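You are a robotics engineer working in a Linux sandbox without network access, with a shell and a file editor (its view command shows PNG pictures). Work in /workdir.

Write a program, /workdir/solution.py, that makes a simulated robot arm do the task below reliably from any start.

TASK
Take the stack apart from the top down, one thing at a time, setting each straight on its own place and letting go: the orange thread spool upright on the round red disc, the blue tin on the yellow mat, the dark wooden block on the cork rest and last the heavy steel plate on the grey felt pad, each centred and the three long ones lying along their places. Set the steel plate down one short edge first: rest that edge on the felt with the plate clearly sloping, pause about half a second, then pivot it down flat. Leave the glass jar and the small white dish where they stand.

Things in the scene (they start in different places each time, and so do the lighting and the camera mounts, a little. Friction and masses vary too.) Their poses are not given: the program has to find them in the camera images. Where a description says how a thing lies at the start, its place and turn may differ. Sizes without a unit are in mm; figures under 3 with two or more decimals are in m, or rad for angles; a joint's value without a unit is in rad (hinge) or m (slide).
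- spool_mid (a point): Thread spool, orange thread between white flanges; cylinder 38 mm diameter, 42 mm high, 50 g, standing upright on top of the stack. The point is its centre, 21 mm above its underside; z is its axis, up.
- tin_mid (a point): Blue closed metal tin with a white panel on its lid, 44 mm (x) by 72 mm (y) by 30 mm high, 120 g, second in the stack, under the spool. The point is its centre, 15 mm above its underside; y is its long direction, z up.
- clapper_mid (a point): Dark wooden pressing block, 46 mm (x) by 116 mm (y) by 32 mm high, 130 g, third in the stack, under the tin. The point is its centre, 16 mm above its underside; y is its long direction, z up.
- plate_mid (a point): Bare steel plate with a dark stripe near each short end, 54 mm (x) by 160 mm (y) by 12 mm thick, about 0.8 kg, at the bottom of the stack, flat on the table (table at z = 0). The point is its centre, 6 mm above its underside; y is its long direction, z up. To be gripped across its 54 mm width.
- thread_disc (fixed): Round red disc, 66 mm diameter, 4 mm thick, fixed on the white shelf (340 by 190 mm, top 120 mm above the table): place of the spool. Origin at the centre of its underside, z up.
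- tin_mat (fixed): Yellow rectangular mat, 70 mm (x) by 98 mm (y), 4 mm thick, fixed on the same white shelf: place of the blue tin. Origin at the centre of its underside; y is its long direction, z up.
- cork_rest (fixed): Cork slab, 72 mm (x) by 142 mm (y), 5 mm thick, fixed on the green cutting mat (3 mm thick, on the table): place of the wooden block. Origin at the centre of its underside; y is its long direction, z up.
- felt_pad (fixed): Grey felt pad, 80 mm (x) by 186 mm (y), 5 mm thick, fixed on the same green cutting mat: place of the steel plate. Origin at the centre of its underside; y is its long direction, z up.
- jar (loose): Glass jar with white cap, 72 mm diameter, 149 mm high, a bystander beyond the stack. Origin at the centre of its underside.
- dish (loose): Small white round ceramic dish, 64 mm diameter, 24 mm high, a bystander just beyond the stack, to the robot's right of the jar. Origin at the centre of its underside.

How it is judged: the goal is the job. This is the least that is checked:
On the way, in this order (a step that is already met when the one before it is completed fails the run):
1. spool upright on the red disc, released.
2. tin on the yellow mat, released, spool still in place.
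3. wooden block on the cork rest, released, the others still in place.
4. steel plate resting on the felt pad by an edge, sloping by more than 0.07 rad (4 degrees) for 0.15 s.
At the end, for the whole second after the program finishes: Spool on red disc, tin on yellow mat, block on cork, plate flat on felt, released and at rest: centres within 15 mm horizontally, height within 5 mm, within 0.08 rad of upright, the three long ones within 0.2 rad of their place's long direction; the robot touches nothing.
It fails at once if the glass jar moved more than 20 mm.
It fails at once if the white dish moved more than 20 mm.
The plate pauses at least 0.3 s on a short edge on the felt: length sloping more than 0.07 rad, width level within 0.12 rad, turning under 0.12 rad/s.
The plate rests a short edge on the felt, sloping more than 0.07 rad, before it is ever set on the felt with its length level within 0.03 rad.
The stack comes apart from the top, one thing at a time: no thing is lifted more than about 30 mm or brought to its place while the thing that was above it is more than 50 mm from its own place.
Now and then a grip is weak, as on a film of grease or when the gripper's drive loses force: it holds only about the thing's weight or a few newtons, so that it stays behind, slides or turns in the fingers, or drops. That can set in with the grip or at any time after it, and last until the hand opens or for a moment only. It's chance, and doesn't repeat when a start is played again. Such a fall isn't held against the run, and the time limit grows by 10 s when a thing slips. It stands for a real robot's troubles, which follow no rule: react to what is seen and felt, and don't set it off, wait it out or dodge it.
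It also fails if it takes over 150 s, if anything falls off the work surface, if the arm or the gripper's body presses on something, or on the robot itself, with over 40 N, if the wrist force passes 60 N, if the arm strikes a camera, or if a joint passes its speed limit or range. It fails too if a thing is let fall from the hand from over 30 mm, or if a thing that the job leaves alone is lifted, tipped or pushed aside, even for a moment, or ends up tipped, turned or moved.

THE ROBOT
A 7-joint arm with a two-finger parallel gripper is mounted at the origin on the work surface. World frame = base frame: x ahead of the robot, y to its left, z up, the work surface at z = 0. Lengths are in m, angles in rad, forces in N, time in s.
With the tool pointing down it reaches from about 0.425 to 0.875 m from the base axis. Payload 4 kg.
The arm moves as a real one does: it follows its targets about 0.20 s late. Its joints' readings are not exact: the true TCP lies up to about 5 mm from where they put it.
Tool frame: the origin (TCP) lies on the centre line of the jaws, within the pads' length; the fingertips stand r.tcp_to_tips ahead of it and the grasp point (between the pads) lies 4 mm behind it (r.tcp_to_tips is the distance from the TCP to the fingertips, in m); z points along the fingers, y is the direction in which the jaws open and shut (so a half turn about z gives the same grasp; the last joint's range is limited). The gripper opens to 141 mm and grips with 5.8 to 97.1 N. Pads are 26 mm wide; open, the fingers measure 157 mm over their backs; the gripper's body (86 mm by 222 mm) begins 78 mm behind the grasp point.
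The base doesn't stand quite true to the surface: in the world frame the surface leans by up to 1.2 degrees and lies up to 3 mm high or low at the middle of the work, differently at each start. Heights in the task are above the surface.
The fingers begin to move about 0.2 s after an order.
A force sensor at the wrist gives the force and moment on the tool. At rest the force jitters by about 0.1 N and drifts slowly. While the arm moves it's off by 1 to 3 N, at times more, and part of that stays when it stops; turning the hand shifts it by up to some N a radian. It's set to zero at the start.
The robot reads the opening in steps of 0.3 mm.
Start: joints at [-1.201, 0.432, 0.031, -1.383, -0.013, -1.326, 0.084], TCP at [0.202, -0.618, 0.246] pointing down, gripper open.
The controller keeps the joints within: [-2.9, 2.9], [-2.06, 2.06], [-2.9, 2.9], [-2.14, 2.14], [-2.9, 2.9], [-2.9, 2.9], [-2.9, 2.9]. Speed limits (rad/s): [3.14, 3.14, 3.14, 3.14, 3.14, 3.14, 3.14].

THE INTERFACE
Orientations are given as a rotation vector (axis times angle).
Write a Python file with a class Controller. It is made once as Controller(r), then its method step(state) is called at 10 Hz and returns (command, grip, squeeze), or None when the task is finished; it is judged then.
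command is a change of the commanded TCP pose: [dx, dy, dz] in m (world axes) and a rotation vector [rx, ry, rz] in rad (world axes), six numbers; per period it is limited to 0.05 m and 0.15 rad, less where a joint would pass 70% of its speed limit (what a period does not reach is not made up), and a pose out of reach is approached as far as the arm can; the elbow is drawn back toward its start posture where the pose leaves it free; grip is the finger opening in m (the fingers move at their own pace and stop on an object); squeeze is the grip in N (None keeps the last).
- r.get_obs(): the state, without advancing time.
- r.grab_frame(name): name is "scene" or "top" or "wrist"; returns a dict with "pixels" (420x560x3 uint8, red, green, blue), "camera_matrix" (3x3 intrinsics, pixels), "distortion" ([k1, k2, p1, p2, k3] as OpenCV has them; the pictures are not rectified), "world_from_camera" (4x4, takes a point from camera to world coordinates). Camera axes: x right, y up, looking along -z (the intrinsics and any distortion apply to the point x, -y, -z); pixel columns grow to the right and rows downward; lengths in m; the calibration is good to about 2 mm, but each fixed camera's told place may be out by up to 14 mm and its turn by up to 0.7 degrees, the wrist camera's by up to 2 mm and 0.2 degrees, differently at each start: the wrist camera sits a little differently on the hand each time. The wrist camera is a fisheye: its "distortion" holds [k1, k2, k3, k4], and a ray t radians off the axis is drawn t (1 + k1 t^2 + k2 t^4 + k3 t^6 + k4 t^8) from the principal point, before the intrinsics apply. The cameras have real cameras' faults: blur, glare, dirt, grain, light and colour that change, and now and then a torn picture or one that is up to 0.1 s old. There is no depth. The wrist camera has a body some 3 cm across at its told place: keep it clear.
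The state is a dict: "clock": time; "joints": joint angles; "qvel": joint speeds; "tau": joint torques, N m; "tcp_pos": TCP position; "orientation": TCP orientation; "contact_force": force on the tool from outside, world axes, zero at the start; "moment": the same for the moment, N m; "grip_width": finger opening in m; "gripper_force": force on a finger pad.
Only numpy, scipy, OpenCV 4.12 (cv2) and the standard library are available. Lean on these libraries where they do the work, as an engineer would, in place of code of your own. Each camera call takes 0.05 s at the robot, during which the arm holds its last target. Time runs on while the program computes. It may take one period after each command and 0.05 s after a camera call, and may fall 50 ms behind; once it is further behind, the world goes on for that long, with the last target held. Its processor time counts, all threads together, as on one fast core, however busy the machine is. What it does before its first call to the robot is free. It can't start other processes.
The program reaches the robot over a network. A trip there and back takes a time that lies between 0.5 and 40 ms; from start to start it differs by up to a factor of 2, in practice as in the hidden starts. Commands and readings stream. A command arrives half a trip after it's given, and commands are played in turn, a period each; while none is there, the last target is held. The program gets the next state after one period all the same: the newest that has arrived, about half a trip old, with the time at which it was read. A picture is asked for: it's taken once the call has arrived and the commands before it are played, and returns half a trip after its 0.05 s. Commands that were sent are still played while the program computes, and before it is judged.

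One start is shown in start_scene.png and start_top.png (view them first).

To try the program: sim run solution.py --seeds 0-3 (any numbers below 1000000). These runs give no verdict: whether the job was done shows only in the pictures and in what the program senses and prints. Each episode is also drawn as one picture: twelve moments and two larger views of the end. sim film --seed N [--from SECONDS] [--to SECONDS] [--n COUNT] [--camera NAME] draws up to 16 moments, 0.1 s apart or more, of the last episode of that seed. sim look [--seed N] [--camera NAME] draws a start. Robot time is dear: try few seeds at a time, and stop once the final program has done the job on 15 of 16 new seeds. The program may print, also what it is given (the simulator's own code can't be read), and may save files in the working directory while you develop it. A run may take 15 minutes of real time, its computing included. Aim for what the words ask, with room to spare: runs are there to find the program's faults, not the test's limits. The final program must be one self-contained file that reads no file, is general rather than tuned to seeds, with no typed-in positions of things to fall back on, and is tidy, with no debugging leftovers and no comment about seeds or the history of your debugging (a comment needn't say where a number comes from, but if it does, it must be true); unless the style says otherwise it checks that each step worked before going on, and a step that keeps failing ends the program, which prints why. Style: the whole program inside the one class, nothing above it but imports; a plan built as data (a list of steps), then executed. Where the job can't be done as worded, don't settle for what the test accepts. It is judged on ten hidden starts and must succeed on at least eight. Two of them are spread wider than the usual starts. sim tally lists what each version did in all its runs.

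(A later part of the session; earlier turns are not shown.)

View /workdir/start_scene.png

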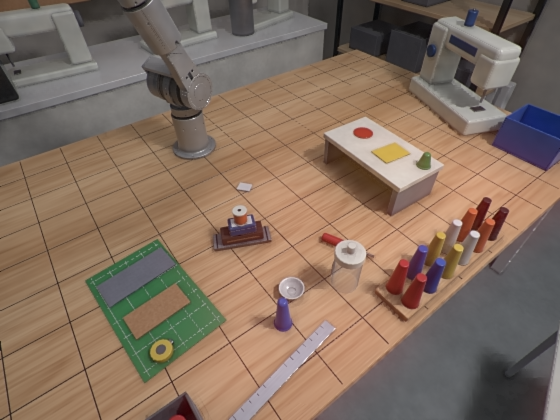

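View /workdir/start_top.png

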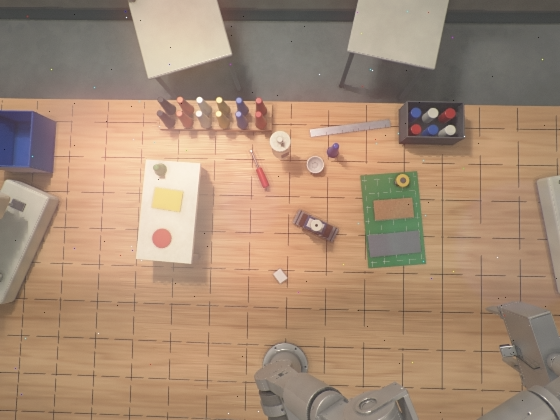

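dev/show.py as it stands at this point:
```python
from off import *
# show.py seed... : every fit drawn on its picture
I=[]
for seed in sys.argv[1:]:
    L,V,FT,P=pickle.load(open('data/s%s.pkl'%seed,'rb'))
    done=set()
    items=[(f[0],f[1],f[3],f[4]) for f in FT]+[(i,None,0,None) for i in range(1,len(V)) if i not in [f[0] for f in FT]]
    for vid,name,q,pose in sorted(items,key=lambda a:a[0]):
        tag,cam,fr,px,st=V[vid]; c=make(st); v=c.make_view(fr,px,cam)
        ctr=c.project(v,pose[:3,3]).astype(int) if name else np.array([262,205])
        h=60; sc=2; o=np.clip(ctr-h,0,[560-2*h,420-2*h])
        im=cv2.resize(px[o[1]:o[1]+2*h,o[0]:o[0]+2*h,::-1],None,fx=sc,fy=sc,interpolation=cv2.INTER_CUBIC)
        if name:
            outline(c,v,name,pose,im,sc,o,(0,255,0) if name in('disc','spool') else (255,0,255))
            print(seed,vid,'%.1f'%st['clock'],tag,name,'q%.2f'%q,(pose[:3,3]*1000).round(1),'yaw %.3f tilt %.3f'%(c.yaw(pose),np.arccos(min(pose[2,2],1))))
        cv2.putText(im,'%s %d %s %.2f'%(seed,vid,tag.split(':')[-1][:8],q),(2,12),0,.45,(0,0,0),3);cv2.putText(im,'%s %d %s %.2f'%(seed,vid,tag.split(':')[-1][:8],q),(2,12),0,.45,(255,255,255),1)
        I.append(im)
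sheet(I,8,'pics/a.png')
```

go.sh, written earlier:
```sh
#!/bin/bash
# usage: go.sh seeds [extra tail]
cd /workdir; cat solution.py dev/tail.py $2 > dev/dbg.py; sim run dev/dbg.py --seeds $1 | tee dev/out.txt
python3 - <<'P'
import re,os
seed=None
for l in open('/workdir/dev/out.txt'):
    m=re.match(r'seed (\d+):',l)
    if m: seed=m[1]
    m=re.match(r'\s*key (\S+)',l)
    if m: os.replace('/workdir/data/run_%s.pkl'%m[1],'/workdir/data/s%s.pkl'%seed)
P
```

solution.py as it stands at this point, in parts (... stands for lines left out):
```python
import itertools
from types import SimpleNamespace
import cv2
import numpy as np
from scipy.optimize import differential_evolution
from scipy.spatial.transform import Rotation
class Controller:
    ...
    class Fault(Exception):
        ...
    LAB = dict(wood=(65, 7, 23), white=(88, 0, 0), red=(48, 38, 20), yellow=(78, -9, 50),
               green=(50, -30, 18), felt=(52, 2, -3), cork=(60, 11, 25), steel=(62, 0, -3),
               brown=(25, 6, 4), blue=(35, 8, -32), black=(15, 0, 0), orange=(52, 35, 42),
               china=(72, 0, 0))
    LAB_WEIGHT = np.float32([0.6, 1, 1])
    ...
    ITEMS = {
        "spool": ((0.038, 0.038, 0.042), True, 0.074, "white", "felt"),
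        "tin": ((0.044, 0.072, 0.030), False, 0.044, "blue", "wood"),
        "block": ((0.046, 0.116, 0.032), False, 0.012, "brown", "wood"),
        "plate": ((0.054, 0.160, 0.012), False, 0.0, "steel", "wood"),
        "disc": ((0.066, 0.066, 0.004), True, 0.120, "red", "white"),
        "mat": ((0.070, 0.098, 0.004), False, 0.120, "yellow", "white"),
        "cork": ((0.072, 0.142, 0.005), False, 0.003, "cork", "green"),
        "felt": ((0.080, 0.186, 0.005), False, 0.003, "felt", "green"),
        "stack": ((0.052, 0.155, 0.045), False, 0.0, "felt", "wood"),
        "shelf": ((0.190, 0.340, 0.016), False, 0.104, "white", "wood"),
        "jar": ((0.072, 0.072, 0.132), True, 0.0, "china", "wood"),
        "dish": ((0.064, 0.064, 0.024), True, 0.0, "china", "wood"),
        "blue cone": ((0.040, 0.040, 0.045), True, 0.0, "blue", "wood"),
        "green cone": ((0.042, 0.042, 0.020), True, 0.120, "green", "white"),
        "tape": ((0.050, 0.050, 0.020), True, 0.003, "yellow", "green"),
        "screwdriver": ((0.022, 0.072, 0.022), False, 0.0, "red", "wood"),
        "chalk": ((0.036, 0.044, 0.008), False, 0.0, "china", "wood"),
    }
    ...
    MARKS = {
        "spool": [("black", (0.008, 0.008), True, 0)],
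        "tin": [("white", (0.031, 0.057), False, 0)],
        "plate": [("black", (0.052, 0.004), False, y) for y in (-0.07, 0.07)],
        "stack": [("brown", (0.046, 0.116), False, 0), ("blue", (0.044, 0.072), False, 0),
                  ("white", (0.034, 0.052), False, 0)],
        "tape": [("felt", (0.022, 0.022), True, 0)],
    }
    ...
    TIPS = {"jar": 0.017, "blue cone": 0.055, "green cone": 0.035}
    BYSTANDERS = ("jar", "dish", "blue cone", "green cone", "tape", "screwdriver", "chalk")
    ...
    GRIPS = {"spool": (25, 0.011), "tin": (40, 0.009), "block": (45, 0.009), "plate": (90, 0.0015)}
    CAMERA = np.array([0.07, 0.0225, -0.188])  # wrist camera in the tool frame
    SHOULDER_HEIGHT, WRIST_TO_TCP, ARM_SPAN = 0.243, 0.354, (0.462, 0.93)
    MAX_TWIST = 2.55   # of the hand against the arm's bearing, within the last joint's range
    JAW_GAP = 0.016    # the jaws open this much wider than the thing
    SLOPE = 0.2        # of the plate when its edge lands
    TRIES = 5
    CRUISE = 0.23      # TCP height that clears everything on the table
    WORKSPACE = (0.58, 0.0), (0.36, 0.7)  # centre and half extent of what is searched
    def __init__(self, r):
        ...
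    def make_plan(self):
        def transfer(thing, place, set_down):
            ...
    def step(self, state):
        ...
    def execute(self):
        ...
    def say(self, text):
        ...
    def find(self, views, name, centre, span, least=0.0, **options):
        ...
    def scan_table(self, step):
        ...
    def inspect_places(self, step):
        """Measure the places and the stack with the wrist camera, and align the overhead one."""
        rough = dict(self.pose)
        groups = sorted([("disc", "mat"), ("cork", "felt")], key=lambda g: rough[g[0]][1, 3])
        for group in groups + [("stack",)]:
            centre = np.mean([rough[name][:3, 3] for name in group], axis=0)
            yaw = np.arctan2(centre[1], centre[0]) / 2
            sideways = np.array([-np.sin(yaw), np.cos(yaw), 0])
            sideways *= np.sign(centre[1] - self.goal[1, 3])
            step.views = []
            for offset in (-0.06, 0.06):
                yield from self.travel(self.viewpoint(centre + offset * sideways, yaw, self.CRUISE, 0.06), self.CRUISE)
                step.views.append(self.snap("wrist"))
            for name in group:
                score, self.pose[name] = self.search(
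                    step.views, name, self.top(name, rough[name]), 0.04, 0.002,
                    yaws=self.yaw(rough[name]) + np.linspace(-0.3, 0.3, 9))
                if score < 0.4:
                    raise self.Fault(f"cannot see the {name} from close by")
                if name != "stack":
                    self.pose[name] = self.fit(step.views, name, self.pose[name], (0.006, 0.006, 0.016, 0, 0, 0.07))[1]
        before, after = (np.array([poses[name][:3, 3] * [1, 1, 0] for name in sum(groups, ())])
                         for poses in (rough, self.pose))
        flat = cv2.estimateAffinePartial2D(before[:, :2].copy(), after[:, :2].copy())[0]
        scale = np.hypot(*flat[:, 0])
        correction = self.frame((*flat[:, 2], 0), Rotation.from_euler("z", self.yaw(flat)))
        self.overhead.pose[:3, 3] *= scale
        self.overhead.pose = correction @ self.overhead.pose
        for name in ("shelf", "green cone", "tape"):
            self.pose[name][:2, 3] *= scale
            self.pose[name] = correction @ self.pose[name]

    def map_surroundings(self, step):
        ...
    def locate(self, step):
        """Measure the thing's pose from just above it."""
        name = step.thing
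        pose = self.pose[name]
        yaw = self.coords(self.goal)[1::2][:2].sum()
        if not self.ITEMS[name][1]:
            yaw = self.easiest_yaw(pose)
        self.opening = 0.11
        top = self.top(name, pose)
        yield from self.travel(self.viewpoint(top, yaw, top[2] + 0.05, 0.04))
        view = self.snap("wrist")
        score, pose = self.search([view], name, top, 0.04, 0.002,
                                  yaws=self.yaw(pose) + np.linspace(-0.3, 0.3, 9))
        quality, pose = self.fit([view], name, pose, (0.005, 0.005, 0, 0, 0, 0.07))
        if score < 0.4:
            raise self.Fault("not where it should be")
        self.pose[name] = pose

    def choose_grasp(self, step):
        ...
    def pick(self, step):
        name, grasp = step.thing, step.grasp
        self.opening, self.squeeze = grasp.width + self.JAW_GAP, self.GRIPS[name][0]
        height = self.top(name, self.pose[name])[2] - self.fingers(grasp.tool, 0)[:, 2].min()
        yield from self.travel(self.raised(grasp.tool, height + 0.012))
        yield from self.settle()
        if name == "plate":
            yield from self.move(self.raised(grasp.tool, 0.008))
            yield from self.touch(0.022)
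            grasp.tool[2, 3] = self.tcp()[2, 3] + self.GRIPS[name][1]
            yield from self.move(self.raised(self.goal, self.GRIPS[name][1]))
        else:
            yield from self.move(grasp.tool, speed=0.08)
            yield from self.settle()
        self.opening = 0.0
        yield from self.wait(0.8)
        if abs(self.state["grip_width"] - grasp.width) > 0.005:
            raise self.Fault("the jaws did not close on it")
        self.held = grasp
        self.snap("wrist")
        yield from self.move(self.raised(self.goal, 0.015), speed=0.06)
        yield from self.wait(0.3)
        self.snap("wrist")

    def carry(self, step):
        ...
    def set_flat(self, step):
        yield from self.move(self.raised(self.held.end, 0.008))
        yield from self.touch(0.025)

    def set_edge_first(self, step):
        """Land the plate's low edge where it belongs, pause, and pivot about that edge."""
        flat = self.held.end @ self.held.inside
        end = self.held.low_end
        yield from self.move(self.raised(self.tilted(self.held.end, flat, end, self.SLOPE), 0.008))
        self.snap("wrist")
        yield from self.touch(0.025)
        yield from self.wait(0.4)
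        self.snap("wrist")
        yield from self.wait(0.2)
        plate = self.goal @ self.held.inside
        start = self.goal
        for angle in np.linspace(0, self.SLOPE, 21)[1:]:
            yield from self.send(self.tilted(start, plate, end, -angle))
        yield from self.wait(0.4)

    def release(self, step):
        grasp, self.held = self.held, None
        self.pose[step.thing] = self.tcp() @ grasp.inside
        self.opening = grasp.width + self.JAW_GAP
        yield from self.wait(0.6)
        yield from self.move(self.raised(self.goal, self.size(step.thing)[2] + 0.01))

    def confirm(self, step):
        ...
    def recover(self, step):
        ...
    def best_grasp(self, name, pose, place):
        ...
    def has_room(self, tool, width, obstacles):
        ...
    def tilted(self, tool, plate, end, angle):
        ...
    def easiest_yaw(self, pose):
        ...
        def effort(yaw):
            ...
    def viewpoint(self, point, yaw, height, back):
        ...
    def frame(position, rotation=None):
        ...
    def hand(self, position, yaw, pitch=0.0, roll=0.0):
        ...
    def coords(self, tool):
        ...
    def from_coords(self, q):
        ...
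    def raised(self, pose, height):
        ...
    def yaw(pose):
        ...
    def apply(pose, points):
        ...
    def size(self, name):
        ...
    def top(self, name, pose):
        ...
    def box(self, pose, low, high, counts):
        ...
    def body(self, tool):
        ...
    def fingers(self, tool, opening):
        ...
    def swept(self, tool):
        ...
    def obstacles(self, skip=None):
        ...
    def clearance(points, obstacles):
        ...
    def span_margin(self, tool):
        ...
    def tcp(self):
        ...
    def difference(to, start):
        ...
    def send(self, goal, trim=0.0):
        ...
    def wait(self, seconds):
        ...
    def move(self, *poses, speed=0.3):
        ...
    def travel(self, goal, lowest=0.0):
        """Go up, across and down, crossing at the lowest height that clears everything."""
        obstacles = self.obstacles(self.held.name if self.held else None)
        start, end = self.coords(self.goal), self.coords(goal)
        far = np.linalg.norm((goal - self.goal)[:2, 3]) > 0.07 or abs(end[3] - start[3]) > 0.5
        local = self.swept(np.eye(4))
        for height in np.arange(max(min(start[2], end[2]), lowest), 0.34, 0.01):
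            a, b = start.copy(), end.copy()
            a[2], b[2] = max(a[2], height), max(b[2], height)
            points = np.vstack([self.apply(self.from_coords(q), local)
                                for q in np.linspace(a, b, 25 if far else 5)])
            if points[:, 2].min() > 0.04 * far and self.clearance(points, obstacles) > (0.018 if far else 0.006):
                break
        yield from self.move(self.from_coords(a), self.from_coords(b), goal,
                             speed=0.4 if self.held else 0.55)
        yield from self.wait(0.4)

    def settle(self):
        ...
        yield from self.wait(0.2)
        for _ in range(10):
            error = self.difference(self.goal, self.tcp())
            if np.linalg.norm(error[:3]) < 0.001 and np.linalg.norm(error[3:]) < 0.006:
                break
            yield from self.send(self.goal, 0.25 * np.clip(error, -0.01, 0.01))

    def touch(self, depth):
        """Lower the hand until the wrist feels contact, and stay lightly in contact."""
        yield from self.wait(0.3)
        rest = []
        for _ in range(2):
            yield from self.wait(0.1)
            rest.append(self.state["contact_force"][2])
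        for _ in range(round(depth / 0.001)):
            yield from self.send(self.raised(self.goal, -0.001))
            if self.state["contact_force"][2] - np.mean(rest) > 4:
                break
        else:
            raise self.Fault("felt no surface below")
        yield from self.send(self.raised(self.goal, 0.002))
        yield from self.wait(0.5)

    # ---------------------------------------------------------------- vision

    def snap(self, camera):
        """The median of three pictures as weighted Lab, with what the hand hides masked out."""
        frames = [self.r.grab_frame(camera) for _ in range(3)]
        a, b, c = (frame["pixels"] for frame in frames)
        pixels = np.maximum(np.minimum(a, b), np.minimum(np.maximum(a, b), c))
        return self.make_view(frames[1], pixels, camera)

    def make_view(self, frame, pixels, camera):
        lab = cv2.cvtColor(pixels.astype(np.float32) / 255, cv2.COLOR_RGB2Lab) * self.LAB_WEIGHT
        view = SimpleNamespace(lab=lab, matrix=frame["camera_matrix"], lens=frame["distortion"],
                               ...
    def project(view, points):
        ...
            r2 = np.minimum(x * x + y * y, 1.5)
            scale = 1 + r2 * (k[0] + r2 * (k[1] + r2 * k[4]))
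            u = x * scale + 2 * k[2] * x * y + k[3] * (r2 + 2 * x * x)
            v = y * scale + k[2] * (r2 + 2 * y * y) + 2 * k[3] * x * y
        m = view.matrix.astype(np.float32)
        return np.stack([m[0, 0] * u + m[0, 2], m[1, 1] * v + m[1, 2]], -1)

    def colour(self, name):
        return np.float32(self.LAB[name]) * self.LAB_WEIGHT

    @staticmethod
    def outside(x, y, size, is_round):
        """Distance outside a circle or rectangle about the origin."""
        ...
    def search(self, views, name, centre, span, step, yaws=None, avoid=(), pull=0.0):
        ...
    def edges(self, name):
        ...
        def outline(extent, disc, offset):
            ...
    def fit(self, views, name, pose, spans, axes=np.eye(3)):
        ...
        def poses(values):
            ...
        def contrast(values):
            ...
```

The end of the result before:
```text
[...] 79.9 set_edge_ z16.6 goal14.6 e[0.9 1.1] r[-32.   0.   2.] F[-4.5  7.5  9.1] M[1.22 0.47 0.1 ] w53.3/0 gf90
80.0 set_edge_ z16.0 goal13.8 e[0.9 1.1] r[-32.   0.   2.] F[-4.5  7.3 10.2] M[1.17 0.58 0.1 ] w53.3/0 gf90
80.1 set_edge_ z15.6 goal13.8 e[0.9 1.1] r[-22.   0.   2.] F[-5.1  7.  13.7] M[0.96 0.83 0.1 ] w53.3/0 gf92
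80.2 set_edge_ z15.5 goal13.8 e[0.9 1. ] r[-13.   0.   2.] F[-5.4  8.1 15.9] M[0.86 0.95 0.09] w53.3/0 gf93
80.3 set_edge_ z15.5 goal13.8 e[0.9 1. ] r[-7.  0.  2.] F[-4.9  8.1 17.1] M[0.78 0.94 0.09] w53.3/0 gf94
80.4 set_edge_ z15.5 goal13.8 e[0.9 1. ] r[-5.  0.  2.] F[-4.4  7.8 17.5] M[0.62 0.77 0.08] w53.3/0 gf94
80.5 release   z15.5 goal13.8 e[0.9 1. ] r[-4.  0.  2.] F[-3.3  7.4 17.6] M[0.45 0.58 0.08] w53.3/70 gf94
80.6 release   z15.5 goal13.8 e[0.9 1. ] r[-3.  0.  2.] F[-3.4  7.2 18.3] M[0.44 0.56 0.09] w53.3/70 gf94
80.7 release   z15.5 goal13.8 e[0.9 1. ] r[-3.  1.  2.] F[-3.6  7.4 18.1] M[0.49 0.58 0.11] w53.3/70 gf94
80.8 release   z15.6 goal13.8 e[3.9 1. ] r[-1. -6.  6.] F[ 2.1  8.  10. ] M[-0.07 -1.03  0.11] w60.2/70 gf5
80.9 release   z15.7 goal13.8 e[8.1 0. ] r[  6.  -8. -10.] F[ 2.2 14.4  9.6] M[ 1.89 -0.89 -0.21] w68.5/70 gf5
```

```bash
cd /workdir; cat > dev/ed.py <<'E'
class Ed:
    def __init__(s,p='/workdir/solution.py'): s.p=p; s.s=open(p).read()
    def rep(s,a,b):
        assert s.s.count(a)>=1,a
        s.s=s.s.replace(a,b)
    def between(s,a,b,t):
        i=s.s.index(a); j=s.s.index(b,i); s.s=s.s[:i]+t+s.s[j:]
    def save(s): open(s.p,'w').write(s.s)
E
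python3 - <<'E'
import sys; sys.path.insert(0,'dev')
from ed import Ed
e=Ed()
e.rep("speed=0.4 if self.held else 0.55","speed=0.38 if self.held else 0.45")
e.between("    def touch(self","    # ----",'''    def touch(self, depth):
        """Lower the hand until the wrist feels contact. Returns the upward force felt before it."""
        yield from self.wait(0.3)
        forces = []
        for _ in range(round(depth / 0.001)):
            forces.append(self.state["contact_force"][2])
            free = np.median(forces)
            if forces[-1] - free > 3 and len(forces) > 2:
                self.lowest = self.tcp()
                yield from self.send(self.raised(self.goal, 0.0035))
                return free
            yield from self.send(self.raised(self.goal, -0.001))
        raise self.Fault("felt no surface below")

    def give(self, force):
        """The rise for one period that brings the upward force at the wrist toward a value."""
        return np.clip((self.state["contact_force"][2] - force) * 6e-5, -0.0005, 0.001)

    def press(self, force, seconds):
        for _ in range(round(seconds * 10)):
            yield from self.send(self.raised(self.goal, self.give(force)))

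''')
e.between('''            yield from self.touch(0.022)''','''        else:
            yield from self.move(grasp.tool''','''            yield from self.touch(0.025)
            surface = self.lowest[2, 3]
            self.pose[name][2, 3] += surface + self.GRIPS[name][1] - grasp.tool[2, 3]
            yield from self.send(self.raised(self.goal, surface + 0.002 - self.goal[2, 3]))
            for _ in range(15):
                yield from self.send(self.raised(self.goal, 0.0003))
                if self.tcp()[2, 3] > surface + 0.0005:
                    break
            yield from self.send(self.raised(self.goal, -0.001))
''')
e.rep('''        self.held = grasp
        self.snap("wrist")
''','''        self.held = grasp
        grasp.inside = np.linalg.inv(self.tcp()) @ self.pose[name]
        self.snap("wrist")
''')
e.rep('''        yield from self.touch(0.025)

    def set_edge''','''        free = yield from self.touch(0.025)
        yield from self.press(free + 3, 0.4)

    def set_edge''')
e.between('''        yield from self.touch(0.025)
        yield from self.wait(0.4)''','    def release','''        free = yield from self.touch(0.025)
        yield from self.press(free + 4, 0.4)
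        yield from self.wait(0.3)
        self.snap("wrist")
        for _ in range(20):
            goal = self.tilted(self.goal, self.goal @ self.held.inside, end, -self.SLOPE / 20)
            yield from self.send(self.raised(goal, self.give(free + 5)))
        yield from self.press(free + 9, 0.7)

''')
e.rep('''        if score < 0.4:
            raise self.Fault("not where it should be")
''','''        self.say(f"{name} {score:.2f} {quality:.2f}")
''')
e.rep('''        score, pose = self.search([view], name, top, 0.04, 0.002,
                                  yaws=self.yaw(pose) + np.linspace(-0.3, 0.3, 9))
''','''        score = 0
        if name == "block":
            view = self.single_out(view, name, pose)
        if not hasattr(step, "grasp"):
            score, pose = self.search([view], name, top, 0.035, 0.002,
                                      yaws=self.yaw(pose) + np.linspace(-0.3, 0.3, 9))
''')
e.rep("    def colour(self",'''    def single_out(self, view, name, pose):
        """A picture that shows only how unlike a plain thing's own colour each pixel is."""
        lab = cv2.GaussianBlur(view.lab, (0, 0), 0.7) / self.LAB_WEIGHT
        light = lab[..., :1] + 16
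        features = np.dstack([np.log(light) * 12, lab[..., 1:] * 50 / light])
        half = self.size(name) / 2
        pixels = self.project(view, self.box(pose, half * [-0.5, -0.6, 1], half * [0.5, 0.6, 1], (5, 15, 1)))[None]
        seen = cv2.remap(view.open, pixels, None, cv2.INTER_NEAREST) > 0
        own = np.median(cv2.remap(features, pixels, None, cv2.INTER_LINEAR)[seen], axis=0)
        unlike = np.tanh(np.linalg.norm(features - own, axis=2, keepdims=True) / 9) ** 2
        paint, around = (self.colour(colour) for colour in self.ITEMS[name][3:])
        return SimpleNamespace(**{**vars(view), "lab": paint + unlike * (around - paint)})

    def colour(self''')
e.save()
E
dev/go.sh 2-5;  python3 dev/show.py 2 3 >/dev/null; cp pics/a.png pics/b.png; python3 dev/show.py 4 5 > /dev/null
```

View /workdir/pics/b.png

View /workdir/pics/a.png

```text
seed 2: ran (82.69 s, 2.31 s of it while the program computed)
  peaks (forces smoothed over 0.04 s; joint_speed as a share of its limit): {'wrist_N': 13.29, 'joint_speed': 0.36}
  printed:
    [ 12.9 s] survey: done
    [ 15.0 s] spool 0.66 1.54
    [ 27.8 s] spool 0.00 1.86
    [ 27.8 s] offset [ 0.0003 -0.0013  0.0315] 0.524
    [ 27.8 s] spool to disc: done
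    [ 30.5 s] tin 0.74 1.93
    [ 41.5 s] tin 0.00 2.00
    [ 41.5 s] offset [-0.0011  0.0017  0.0233] -0.002
    [ 41.5 s] tin to mat: done
    [ 43.8 s] block 0.71 0.76
    [ 56.3 s] block 0.00 1.26
    [ 56.3 s] offset [-0.0034 -0.0049  0.0183] -0.034
    [ 56.3 s] block to cork: done
    [ 58.6 s] plate 0.83 1.05
    [ 81.1 s] plate 0.00 1.12
    [ 81.1 s] offset [ 0.0013 -0.003   0.0068] 0.002
    [ 81.1 s] plate to felt: done
    key 45447_180
seed 3: ran (36.72 s, 2.23 s of it while the program computed)
  peaks (forces smoothed over 0.04 s; joint_speed as a share of its limit): {'wrist_N': 12.73, 'joint_speed': 0.22}
  printed:
    [ 13.1 s] survey: done
    [ 15.2 s] spool 0.68 1.57
    [ 28.0 s] spool 0.00 2.15
    [ 28.0 s] offset [ 0.0004 -0.001   0.0261] -0.525
    [ 28.0 s] spool to disc: done
    [ 30.2 s] tin 0.75 2.12
    [ 35.3 s] tin to mat, try 1: it slipped out of the hand
    Traceback (most recent call last):
      File "/workdir/dev/dbg.py", line 111, in execute
        yield from action(step)
      File "/workdir/dev/dbg.py", line 755, in g
        yield from a(step)
      File "/workdir/dev/dbg.py", line 261, in carry
        yield from self.travel(self.raised(self.held.end, 0.04 if step.thing == "plate" else 0.02))
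      File "/workdir/dev/dbg.py", line 515, in travel
        yield from self.move(self.from_coords(a), self.from_coords(b), goal,
      File "/workdir/dev/dbg.py", line 500, in move
        yield from self.send(self.from_coords(points[0] + (s * s * (3 - 2 * s)) @ legs))
      File "/workdir/dev/dbg.py", line 482, in send
        raise self.Fault("it slipped out of the hand")
    program.Controller.Fault: it slipped out of the hand
    
    During handling of the above exception, another exception occurred:
    
    Traceback (most recent call last):
      File "/workdir/dev/dbg.py", line 764, in step
        try: out=super().step(st)
                 ~~~~~~~~~~~~^^^^
      File "/workdir/dev/dbg.py", line 103, in step
        command = next(self.program, None)
      File "/workdir/dev/dbg.py", line 115, in execute
        yield from self.recover(step)
      File "/workdir/dev/dbg.py", line 298, in recover
        yield from self.wait(0.5)
      File "/workdir/dev/dbg.py", line 486, in wait
        yield from self.send(self.goal)
      File "/workdir/dev/dbg.py", line 482, in send
        raise self.Fault("it slipped out of the hand")
    program.Controller.Fault: it slipped out of the hand
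    key 44703_-340
seed 4: ran (36.43 s, 2.31 s of it while the program computed)
  peaks (forces smoothed over 0.04 s; joint_speed as a share of its limit): {'wrist_N': 8.09, 'joint_speed': 0.34}
  printed:
    [ 12.4 s] survey: done
    [ 14.5 s] spool 0.71 1.93
    [ 27.9 s] spool 0.00 2.27
    [ 27.9 s] offset [-0.0001 -0.0007  0.0263] 0.525
    [ 27.9 s] spool to disc: done
    [ 30.0 s] tin 0.72 1.99
    [ 35.0 s] tin to mat, try 1: it slipped out of the hand
    Traceback (most recent call last):
      File "/workdir/dev/dbg.py", line 111, in execute
        yield from action(step)
      File "/workdir/dev/dbg.py", line 755, in g
        yield from a(step)
      File "/workdir/dev/dbg.py", line 261, in carry
        yield from self.travel(self.raised(self.held.end, 0.04 if step.thing == "plate" else 0.02))
      File "/workdir/dev/dbg.py", line 515, in travel
        yield from self.move(self.from_coords(a), self.from_coords(b), goal,
      File "/workdir/dev/dbg.py", line 500, in move
        yield from self.send(self.from_coords(points[0] + (s * s * (3 - 2 * s)) @ legs))
      File "/workdir/dev/dbg.py", line 482, in send
        raise self.Fault("it slipped out of the hand")
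    program.Controller.Fault: it slipped out of the hand
    
    During handling of the above exception, another exception occurred:
    
    Traceback (most recent call last):
      File "/workdir/dev/dbg.py", line 764, in step
        try: out=super().step(st)
                 ~~~~~~~~~~~~^^^^
      File "/workdir/dev/dbg.py", line 103, in step
        command = next(self.program, None)
      File "/workdir/dev/dbg.py", line 115, in execute
        yield from self.recover(step)
      File "/workdir/dev/dbg.py", line 298, in recover
        yield from self.wait(0.5)
      File "/workdir/dev/dbg.py", line 486, in wait
        yield from self.send(self.goal)
      File "/workdir/dev/dbg.py", line 482, in send
        raise self.Fault("it slipped out of the hand")
    program.Controller.Fault: it slipped out of the hand
    key 45953_-236
seed 5: ran (19.72 s, 4.22 s of it while the program computed)
  peaks (forces smoothed over 0.04 s; joint_speed as a share of its limit): {'wrist_N': 3.05, 'joint_speed': 0.22}
  printed:
    [ 13.4 s] survey: done
    [ 15.5 s] spool 0.46 1.34
    [ 15.5 s] spool to disc, try 1: no room for the hand
    Traceback (most recent call last):
      File "/workdir/dev/dbg.py", line 111, in execute
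        yield from action(step)
      File "/workdir/dev/dbg.py", line 755, in g
        yield from a(step)
      File "/workdir/dev/dbg.py", line 226, in choose_grasp
        raise self.Fault("no room for the hand")
    program.Controller.Fault: no room for the hand
    
    During handling of the above exception, another exception occurred:
    
    Traceback (most recent call last):
      File "/workdir/dev/dbg.py", line 299, in recover
        raise StopIteration
    StopIteration
    
    The above exception was the direct cause of the following exception:
    
    Traceback (most recent call last):
      File "/workdir/dev/dbg.py", line 764, in step
        try: out=super().step(st)
                 ~~~~~~~~~~~~^^^^
      File "/workdir/dev/dbg.py", line 103, in step
        command = next(self.program, None)
      File "/workdir/dev/dbg.py", line 115, in execute
        yield from self.recover(step)
    RuntimeError: generator raised StopIteration
    key 45702_-594
seed 2 drawn, picture: /workdir/pics/film_11_2.png
seed 3 drawn, picture: /workdir/pics/film_11_3.png
seed 4 drawn, picture: /workdir/pics/film_11_4.png
seed 5 drawn, picture: /workdir/pics/film_11_5.png
4 run
```

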